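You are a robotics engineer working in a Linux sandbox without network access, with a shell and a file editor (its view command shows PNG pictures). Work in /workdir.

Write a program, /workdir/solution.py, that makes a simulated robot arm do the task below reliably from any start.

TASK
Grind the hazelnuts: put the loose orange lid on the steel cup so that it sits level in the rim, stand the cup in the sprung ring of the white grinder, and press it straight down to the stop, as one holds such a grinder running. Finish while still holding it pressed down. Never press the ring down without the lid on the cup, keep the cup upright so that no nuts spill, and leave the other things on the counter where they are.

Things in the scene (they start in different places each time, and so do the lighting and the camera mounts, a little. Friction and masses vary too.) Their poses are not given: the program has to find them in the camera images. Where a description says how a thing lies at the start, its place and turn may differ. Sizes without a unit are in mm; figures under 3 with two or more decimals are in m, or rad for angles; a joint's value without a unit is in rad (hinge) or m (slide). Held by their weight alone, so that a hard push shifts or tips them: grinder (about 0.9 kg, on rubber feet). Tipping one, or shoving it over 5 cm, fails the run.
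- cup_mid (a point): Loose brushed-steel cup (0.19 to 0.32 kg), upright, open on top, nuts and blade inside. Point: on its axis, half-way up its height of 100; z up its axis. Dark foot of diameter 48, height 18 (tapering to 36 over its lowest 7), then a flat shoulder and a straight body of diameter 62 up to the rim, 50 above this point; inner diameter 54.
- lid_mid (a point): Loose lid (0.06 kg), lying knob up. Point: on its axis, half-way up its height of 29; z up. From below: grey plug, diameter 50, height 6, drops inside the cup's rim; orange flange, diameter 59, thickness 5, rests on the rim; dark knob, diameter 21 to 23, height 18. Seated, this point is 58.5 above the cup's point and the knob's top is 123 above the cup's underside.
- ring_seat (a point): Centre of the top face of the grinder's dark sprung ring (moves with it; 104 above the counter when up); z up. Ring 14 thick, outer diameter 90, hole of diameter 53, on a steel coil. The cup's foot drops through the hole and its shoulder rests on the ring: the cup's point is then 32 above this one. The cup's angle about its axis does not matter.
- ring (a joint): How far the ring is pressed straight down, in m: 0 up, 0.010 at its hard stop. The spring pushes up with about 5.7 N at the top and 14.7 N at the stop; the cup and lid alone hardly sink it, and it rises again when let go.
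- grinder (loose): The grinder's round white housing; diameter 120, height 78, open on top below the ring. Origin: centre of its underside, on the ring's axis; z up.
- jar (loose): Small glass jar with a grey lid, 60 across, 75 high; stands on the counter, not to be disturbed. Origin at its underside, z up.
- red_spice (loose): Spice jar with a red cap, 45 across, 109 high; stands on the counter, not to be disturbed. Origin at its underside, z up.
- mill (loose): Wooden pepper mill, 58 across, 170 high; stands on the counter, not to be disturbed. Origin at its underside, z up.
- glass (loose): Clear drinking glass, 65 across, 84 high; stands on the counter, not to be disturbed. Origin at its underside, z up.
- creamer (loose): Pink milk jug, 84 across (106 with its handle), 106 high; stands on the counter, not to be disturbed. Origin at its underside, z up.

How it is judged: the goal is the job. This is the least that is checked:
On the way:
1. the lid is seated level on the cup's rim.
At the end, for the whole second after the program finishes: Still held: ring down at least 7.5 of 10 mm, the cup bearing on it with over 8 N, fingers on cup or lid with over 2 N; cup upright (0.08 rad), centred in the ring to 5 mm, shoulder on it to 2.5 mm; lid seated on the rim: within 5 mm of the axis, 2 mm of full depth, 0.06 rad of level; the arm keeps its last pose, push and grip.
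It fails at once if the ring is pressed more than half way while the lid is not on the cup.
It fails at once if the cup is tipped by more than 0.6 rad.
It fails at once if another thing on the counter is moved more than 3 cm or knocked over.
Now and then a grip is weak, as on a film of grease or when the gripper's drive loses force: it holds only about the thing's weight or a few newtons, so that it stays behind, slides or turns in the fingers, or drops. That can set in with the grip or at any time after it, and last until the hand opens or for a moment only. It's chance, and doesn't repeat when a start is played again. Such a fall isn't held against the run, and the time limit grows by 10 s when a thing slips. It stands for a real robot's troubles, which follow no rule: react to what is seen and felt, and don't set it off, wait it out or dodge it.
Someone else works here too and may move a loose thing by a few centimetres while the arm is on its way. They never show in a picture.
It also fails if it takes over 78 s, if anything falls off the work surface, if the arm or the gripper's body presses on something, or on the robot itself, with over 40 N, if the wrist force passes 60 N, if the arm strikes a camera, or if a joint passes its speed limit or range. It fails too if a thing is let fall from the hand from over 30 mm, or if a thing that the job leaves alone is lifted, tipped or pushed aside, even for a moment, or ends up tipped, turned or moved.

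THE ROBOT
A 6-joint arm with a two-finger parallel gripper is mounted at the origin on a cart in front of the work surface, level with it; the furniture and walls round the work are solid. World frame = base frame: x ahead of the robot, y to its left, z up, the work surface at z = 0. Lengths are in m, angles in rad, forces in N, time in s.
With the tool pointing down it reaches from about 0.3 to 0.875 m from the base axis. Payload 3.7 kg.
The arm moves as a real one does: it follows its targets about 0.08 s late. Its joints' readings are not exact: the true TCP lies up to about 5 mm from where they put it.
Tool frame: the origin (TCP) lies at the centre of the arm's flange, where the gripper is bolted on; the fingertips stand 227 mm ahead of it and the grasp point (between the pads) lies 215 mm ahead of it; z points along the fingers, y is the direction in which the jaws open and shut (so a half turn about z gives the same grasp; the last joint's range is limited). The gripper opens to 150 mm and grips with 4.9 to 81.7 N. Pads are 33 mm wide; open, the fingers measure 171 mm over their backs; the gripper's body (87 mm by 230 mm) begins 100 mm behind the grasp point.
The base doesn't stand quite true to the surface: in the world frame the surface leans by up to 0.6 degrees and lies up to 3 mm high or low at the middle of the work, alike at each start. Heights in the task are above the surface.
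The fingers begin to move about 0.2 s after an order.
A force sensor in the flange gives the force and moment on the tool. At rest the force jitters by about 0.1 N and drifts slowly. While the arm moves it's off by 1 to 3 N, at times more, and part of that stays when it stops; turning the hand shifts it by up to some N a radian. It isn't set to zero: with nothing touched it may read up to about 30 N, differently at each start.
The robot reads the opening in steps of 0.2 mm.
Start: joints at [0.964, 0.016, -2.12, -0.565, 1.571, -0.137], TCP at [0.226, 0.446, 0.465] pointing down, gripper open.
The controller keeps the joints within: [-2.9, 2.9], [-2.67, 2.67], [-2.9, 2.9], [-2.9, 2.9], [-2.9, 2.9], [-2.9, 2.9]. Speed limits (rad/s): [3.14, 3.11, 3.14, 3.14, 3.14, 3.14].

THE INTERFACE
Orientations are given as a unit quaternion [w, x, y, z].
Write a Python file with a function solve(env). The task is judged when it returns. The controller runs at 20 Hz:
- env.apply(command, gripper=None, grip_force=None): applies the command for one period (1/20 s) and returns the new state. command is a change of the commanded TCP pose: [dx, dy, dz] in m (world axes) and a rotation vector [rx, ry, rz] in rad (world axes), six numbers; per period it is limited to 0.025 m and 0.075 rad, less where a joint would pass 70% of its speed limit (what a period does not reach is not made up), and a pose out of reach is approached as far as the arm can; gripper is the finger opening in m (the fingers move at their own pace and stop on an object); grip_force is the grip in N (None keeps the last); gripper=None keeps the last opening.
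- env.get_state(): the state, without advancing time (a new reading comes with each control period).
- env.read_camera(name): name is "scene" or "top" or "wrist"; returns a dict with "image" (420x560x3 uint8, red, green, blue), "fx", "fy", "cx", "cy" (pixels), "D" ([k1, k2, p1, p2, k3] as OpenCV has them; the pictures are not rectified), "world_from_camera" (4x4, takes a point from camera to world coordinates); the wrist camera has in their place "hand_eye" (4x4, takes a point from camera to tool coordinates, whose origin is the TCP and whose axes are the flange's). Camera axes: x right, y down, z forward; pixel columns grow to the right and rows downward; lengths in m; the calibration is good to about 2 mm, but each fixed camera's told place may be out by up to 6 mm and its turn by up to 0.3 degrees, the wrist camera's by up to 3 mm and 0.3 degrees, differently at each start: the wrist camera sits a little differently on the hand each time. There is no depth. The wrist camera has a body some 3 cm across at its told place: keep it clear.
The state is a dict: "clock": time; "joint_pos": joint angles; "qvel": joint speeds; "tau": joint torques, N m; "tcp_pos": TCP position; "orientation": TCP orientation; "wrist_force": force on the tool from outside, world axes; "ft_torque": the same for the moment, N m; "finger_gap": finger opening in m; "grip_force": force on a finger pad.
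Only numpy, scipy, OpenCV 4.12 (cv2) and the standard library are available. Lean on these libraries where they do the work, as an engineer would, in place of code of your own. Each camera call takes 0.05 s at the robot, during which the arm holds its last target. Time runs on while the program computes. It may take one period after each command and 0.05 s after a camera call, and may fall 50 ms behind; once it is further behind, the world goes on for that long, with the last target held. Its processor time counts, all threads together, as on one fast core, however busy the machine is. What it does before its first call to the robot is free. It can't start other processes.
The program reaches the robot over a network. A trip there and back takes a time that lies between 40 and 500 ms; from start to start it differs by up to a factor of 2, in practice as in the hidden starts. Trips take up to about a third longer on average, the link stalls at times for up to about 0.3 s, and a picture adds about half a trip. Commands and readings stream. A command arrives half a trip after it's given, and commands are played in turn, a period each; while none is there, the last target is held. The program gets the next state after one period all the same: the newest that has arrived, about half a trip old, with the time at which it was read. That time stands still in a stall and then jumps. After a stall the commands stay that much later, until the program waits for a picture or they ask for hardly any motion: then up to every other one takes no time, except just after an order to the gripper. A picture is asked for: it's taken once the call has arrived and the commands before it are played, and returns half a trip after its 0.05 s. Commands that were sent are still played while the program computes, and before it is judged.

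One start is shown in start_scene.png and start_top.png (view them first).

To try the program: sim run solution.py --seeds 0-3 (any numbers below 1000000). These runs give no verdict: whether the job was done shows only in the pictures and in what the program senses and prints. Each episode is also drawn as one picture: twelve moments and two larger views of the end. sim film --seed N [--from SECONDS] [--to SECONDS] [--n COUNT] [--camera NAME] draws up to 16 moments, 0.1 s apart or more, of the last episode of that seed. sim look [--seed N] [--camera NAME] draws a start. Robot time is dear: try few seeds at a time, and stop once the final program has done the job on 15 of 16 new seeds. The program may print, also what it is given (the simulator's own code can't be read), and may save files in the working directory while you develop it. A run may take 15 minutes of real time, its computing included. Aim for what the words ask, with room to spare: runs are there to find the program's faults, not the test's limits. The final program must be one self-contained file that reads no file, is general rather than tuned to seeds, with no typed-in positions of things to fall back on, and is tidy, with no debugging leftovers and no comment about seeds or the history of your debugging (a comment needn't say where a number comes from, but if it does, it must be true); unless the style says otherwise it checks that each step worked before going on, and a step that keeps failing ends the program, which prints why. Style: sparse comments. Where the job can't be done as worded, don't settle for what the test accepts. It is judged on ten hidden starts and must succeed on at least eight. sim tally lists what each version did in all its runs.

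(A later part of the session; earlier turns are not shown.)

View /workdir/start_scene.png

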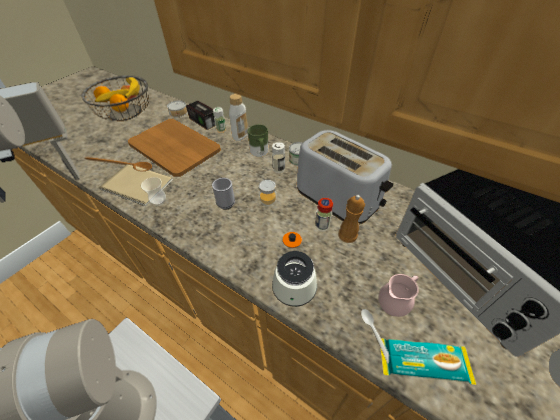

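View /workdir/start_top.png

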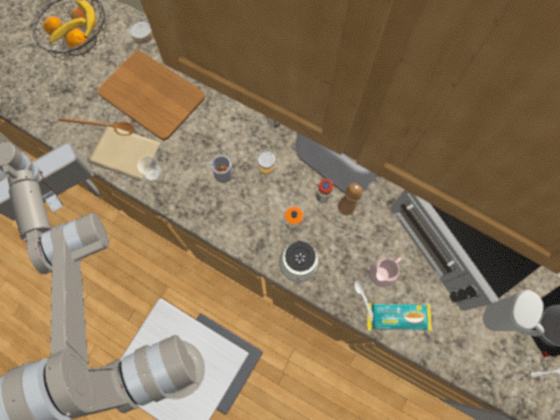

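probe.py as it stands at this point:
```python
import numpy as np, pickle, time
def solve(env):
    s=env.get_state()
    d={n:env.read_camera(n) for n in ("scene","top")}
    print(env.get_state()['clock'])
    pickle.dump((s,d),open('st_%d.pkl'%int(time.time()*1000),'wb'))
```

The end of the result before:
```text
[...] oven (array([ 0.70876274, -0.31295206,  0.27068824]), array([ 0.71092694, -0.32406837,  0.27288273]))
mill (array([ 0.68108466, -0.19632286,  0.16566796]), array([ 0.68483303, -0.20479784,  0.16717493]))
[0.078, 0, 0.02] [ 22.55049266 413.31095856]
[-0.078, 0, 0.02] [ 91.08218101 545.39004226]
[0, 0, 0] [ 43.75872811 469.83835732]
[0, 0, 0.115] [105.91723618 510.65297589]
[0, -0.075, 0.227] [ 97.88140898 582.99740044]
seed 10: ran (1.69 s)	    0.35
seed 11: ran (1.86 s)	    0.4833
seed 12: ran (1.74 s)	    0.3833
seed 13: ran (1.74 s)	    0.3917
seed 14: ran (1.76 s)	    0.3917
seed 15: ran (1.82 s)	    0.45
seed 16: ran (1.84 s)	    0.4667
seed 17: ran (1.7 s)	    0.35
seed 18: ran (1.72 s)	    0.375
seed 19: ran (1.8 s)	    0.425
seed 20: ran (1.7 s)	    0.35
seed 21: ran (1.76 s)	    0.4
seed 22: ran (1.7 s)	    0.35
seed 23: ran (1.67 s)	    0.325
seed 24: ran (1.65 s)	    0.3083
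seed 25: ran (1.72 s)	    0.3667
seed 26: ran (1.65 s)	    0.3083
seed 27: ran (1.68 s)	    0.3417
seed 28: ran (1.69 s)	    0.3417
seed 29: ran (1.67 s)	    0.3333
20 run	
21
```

```bash
cd /workdir; mkdir -p data; mv st_*.pkl probe_*.pkl data/; cat > g2.py <<'E'
import cv2,numpy as np,pickle,glob
def proj(c,P):
    T=np.linalg.inv(c['world_from_camera']);p=P@T[:3,:3].T+T[:3,3]
    x=p[...,:2]/p[...,2:];r=(x**2).sum(-1,keepdims=True);x=x*(1+c['D'][0]*r)
    return x*c['fx']+[c['cx'],c['cy']]
for n in('top','scene'):
  out=[]
  for f in sorted(glob.glob('data/*.pkl')):
    s,d=pickle.load(open(f,'rb'));c=d[n]
    X,Y=np.meshgrid(np.arange(.76,0.36,-.0016),np.arange(.5,-.54,-.0016),indexing='ij')
    uv=proj(c,np.stack([X,Y,X*0+.1],-1)).astype('f4')
    o=cv2.remap(c['image'][...,::-1].copy(),uv[...,0],uv[...,1],cv2.INTER_CUBIC)
    for x in (.6,.5): r=int((.76-x)/.0016);cv2.line(o,(0,r),(1400,r),(255,255,0))
    out.append(o)
  cv2.imwrite(n+'.png',np.vstack([np.hstack(out[i:i+3]) for i in range(0,21,3)]))
E
python3 g2.py
```

View /workdir/top.png

View /workdir/scene.png

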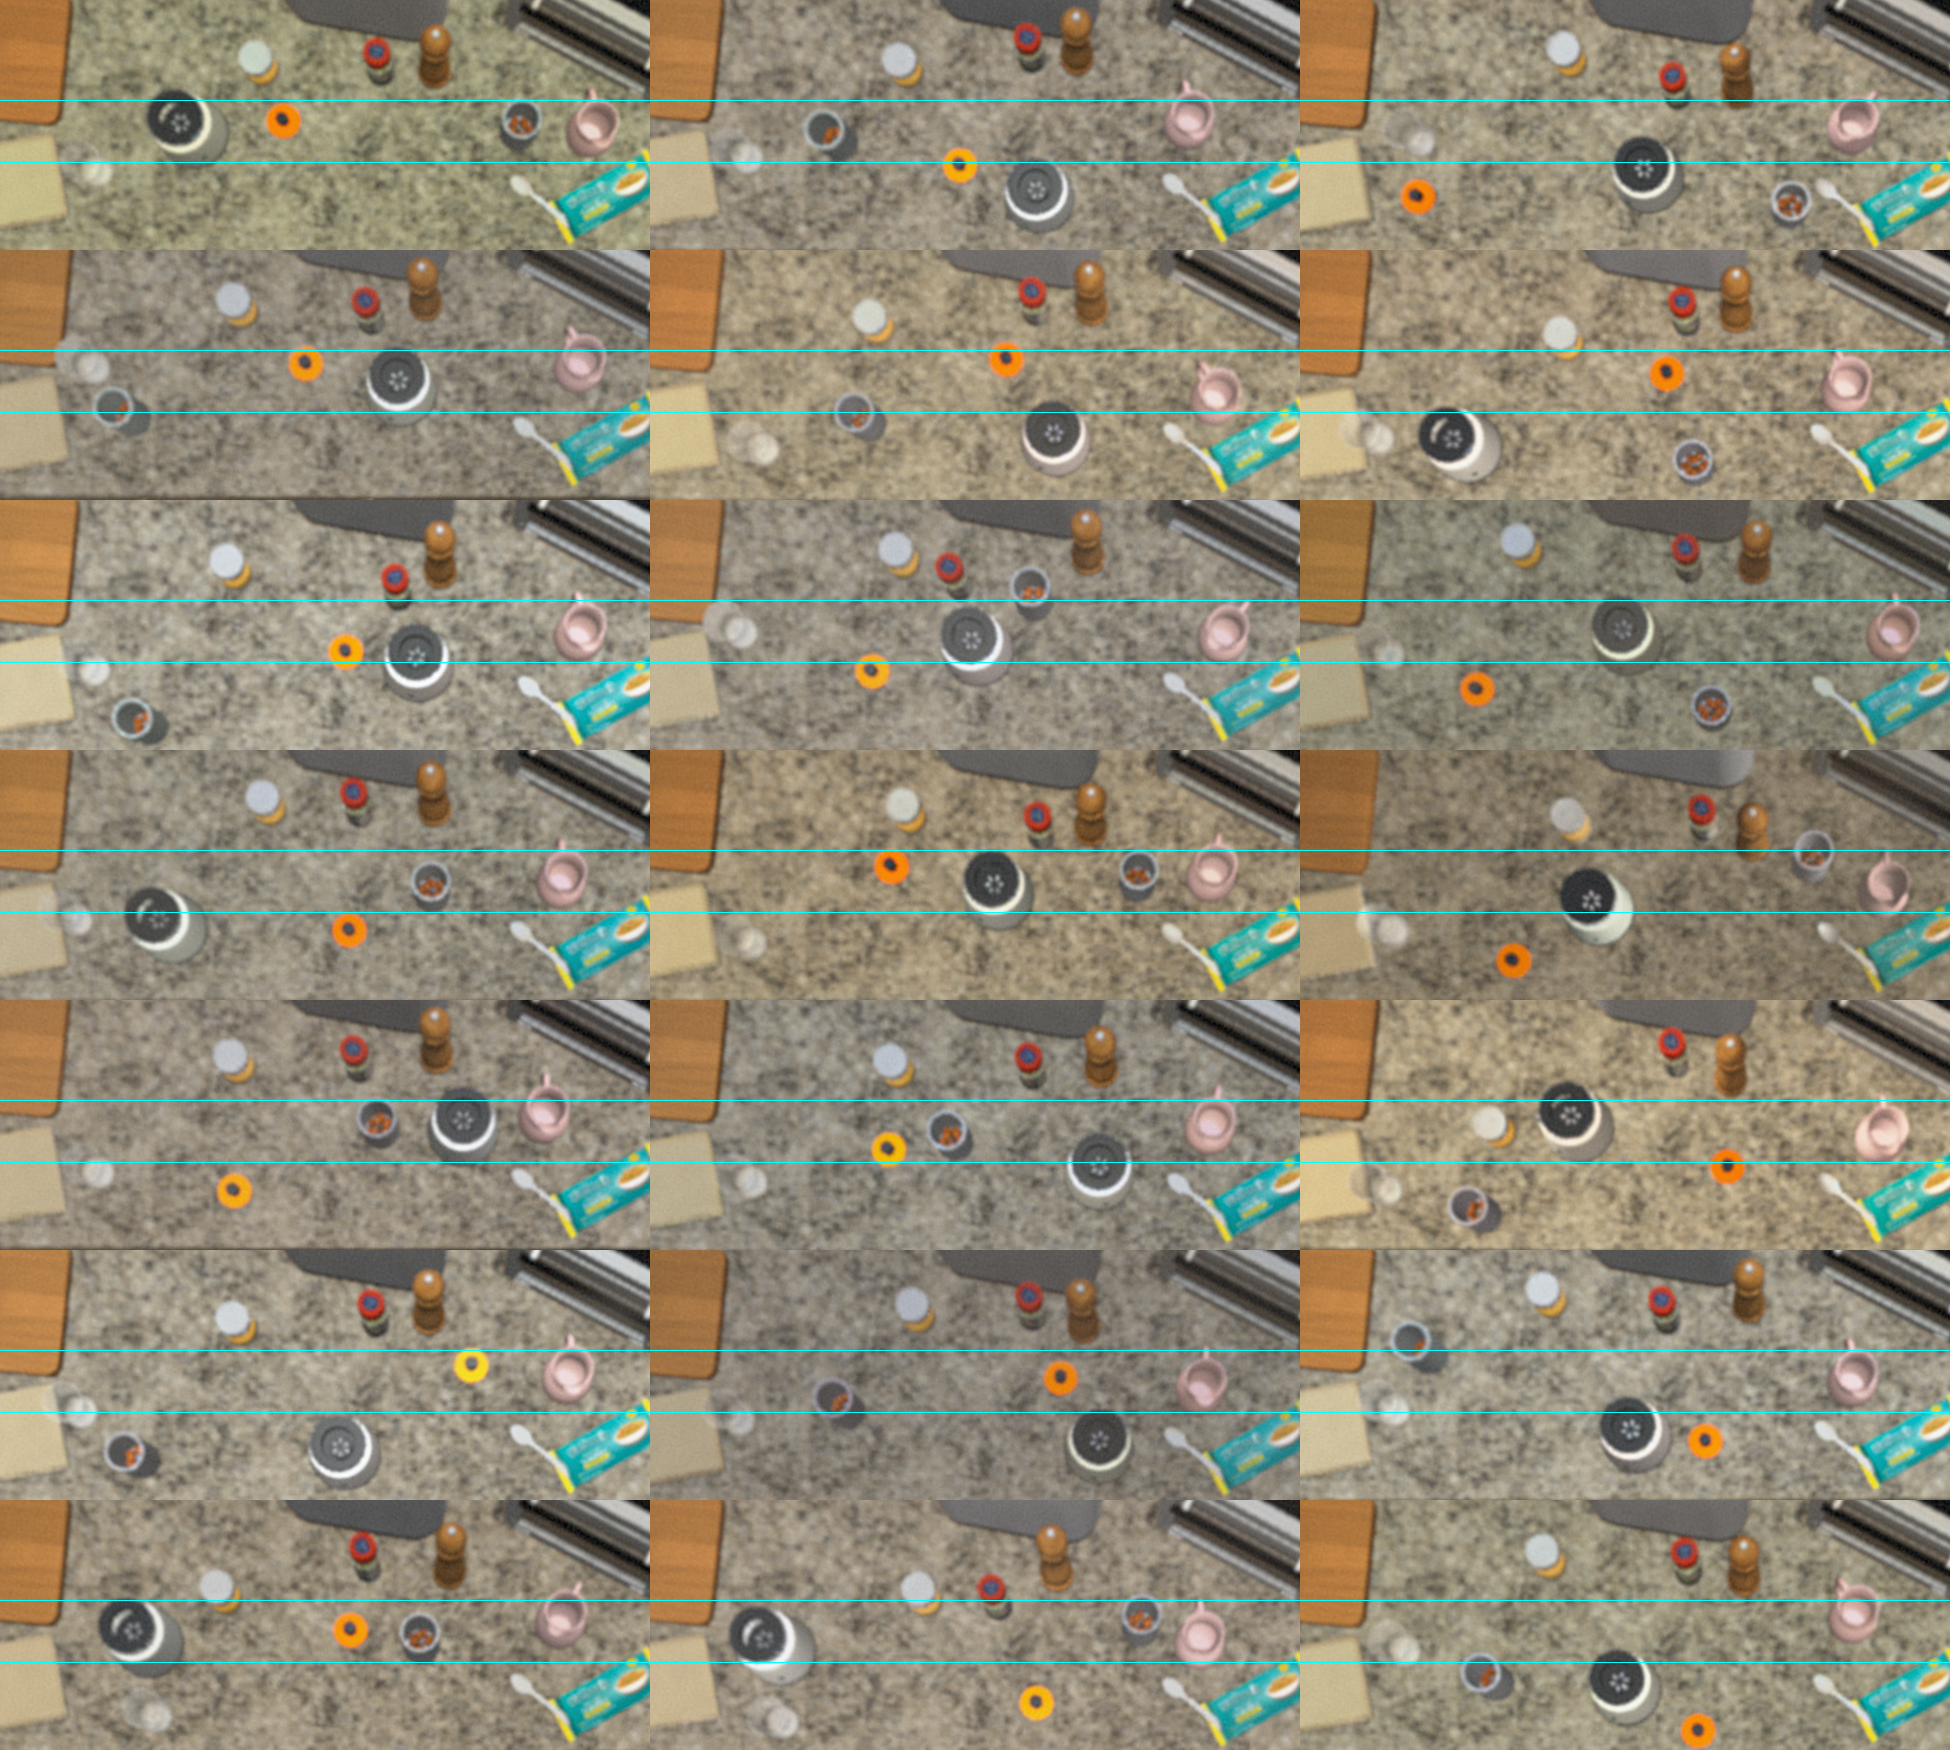

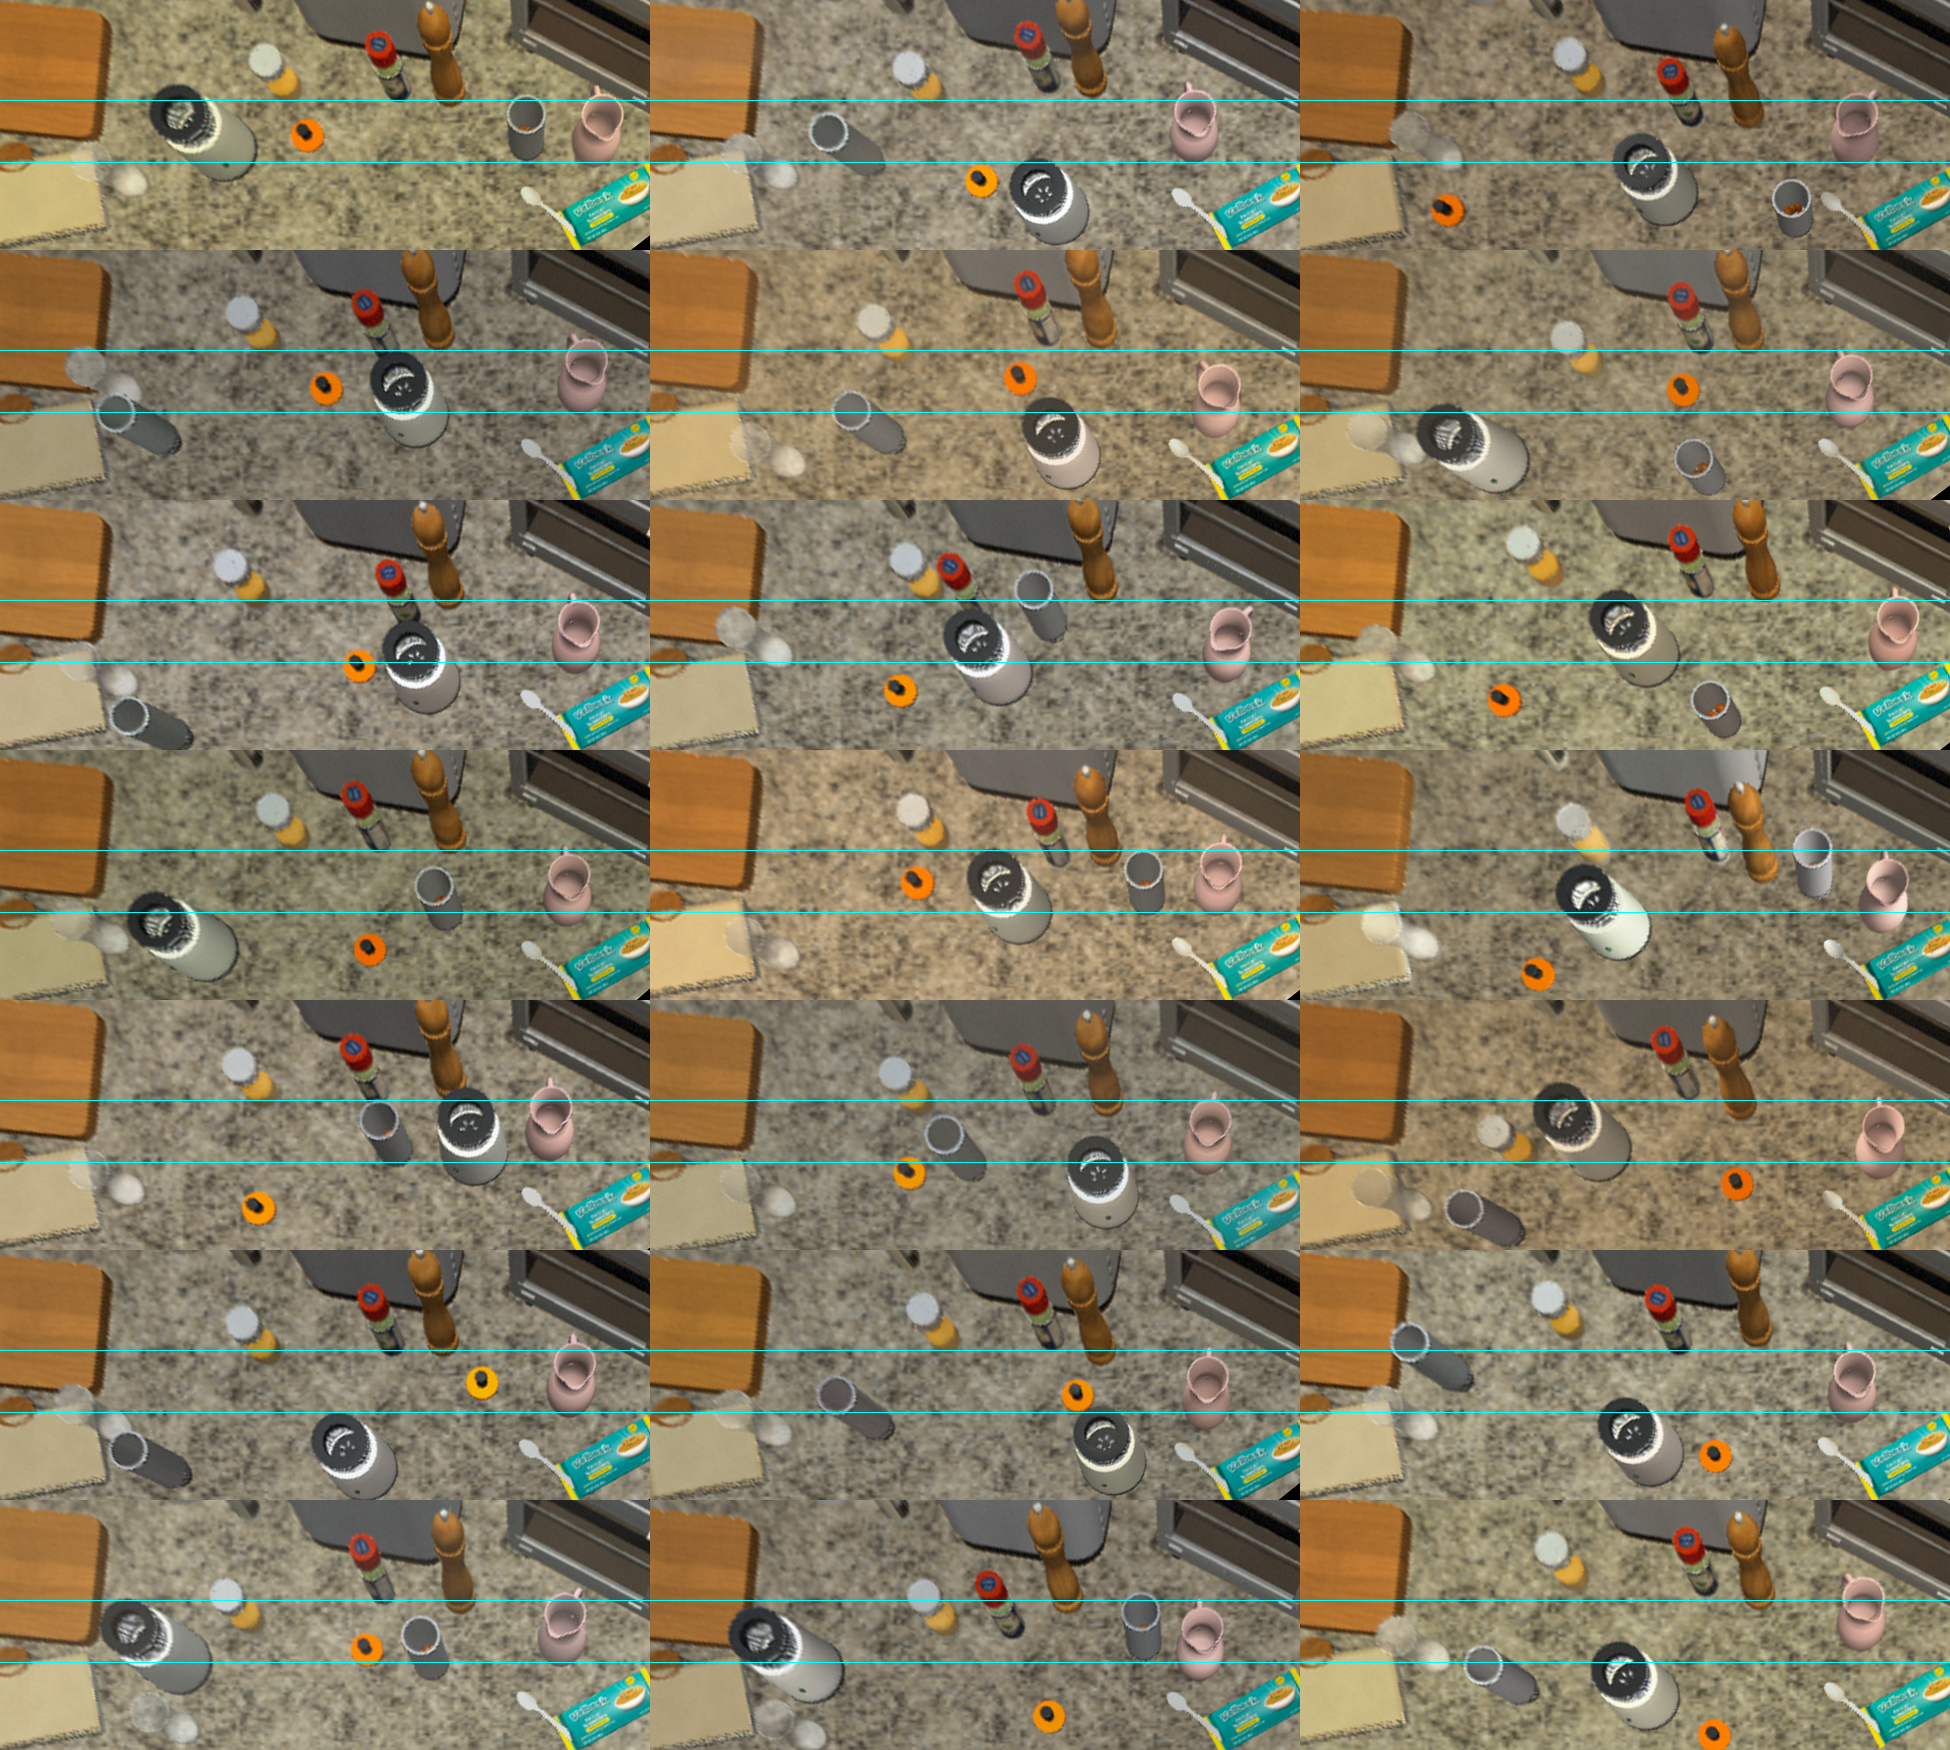

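```bash
cd /workdir; cat > probe.py <<'E'
import numpy as np, pickle, time
from scipy.spatial.transform import Rotation as R
def rot(yaw,tilt): return R.from_euler('ZYX',[yaw,-tilt,np.pi])
def solve(env):
    s=env.get_state(); P=s['tcp_pos'].copy(); Q=R.from_quat(s['orientation'],scalar_first=True)
    log=[];pics=[]
    def go(g,yaw,tilt,T,grip=None):
        nonlocal P,Q
        q=rot(yaw,tilt); p=np.array(g)-q.apply([0,0,.215]); n=int(T*20)
        u=np.linspace(0,1,n+1); u=10*u**3-15*u**4+6*u**5
        dp=p-P; dr=(q*Q.inv()).as_rotvec()
        for i,d in enumerate(np.diff(u)):
            s=env.apply(np.r_[dp*d,dr*d],gripper=grip); log.append((s,P+dp*u[i+1]))
        P,Q=p,q
        e=[]
        for i in range(20):
            s=env.apply(np.zeros(6)); log.append((s,P))
            if i%3==0: e.append(np.round((s['tcp_pos']-P)*1000,1).tolist())
        print(e,np.round(s['joint_pos'],2),np.round(s['wrist_force'],1),s['finger_gap'])
        d={n:env.read_camera(n) for n in("wrist","scene","top")}; pics.append((env.get_state(),d))
    go([.45,.2,.22],0,0,2,.06)
    go([.53,.21,.22],0,.25,1.2)
    go([.56,.068,.15],0,.25,1.2)
    go([.595,.068,.07],0,.25,1.2)
    go([.5,.068,.2],0,.25,1.2)
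    go([.45,-.1,.2],0.9,0,1.8,0.0)
    go([.45,-.1,.2],-0.6,0,2.2)
    go([.53,-.33,.16],0,.25,1.8,.085)
    pickle.dump((log,pics),open('p2.pkl','wb'))
E
sim run probe.py --seeds 1; python3 -c "
import pickle,cv2,numpy as np
l,p=pickle.load(open('p2.pkl','rb'))
for n in('wrist','scene','top'):
  im=[d[n]['image'][...,::-1] for s,d in p]; im.append(im[0]*0)
  cv2.imwrite(n+'.png',np.vstack([np.hstack(im[i:i+3]) for i in(0,3,6)]))
"
```

View /workdir/wrist.png

View /workdir/scene.png

View /workdir/top.png

```text
seed 1: ran (27.99 s)
  peaks (forces smoothed over 0.04 s; joint_speed as a share of its limit): {'wrist_N': 0.85, 'joint_speed': 0.42}
  printed:
    [[-1.4, 1.3, 0.8], [-0.2, 0.4, 0.7], [-0.2, 0.4, 0.8], [-0.1, 0.4, 0.7], [-0.0, 0.3, 0.6], [0.1, 0.2, 0.6], [0.1, 0.2, 0.6]] [ 0.28  0.05 -2.2  -0.68  1.57  0.28] [-3.2 -4.  -2.1] 0.060003
    [[0.1, -0.7, 0.2], [0.4, -0.2, 0.5], [0.3, 0.0, 0.5], [0.2, 0.1, 0.5], [0.2, 0.2, 0.5], [0.2, 0.2, 0.5], [0.2, 0.2, 0.5]] [ 0.29  0.22 -2.23 -1.13  1.5   0.28] [-3.4 -4.3 -1.9] 0.060003
    [[-0.6, 2.9, 1.7], [0.1, 0.2, 0.7], [0.1, 0.2, 0.8], [0.1, 0.2, 0.8], [0.1, 0.2, 0.8], [0.1, 0.2, 0.8], [0.1, 0.2, 0.8]] [ 0.    0.41 -2.34 -1.43  1.57 -0.  ] [-2.7 -4.3 -1.7] 0.060003
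    [[-0.8, 0.2, 1.3], [0.0, 0.2, 0.5], [0.0, 0.2, 0.6], [0.0, 0.2, 0.6], [0.1, 0.2, 0.6], [0.1, 0.2, 0.6], [0.1, 0.2, 0.6]] [ 0.    0.69 -2.27 -1.64  1.57 -0.  ] [-2.7 -4.4 -2.5] 0.060003
    [[1.7, 0.2, -0.1], [-0.1, 0.2, 1.6], [0.1, 0.2, 0.7], [0.2, 0.1, 0.4], [0.2, 0.1, 0.4], [0.2, 0.1, 0.4], [0.2, 0.1, 0.4]] [-0.    0.15 -2.46 -1.29  1.57 -0.  ] [-2.9 -4.1 -2. ] 0.060003
    [[-0.2, 1.2, -0.2], [-0.0, 0.2, 0.1], [0.0, 0.1, 0.2], [0.1, 0.1, 0.5], [0.1, 0.1, 0.6], [0.1, 0.1, 0.6], [0.1, 0.1, 0.6]] [-0.37  0.01 -2.31 -0.76  1.57 -1.27] [ 0.2 -3.9 -1.8] 0.000531
    [[0.1, 0.0, 0.6], [0.1, 0.0, 0.8], [0.1, 0.1, 0.9], [0.2, 0.1, 0.9], [0.2, 0.1, 0.9], [0.2, 0.1, 0.9], [0.1, 0.1, 0.9]] [-0.37  0.01 -2.31 -0.76  1.57  0.23] [-3.8 -2.8 -1.4] 0.000531
    [[-0.4, 1.9, -0.1], [0.0, 0.4, 0.3], [0.1, 0.4, 0.4], [0.1, 0.3, 0.6], [0.2, 0.3, 0.6], [0.2, 0.3, 0.6], [0.1, 0.2, 0.7]] [-0.74  0.44 -2.12 -1.18  1.74 -0.72] [-2.8 -3.9 -2.5] 0.08496
seed 1 drawn, picture: /workdir/pics/film_22_1.png
1 run
```

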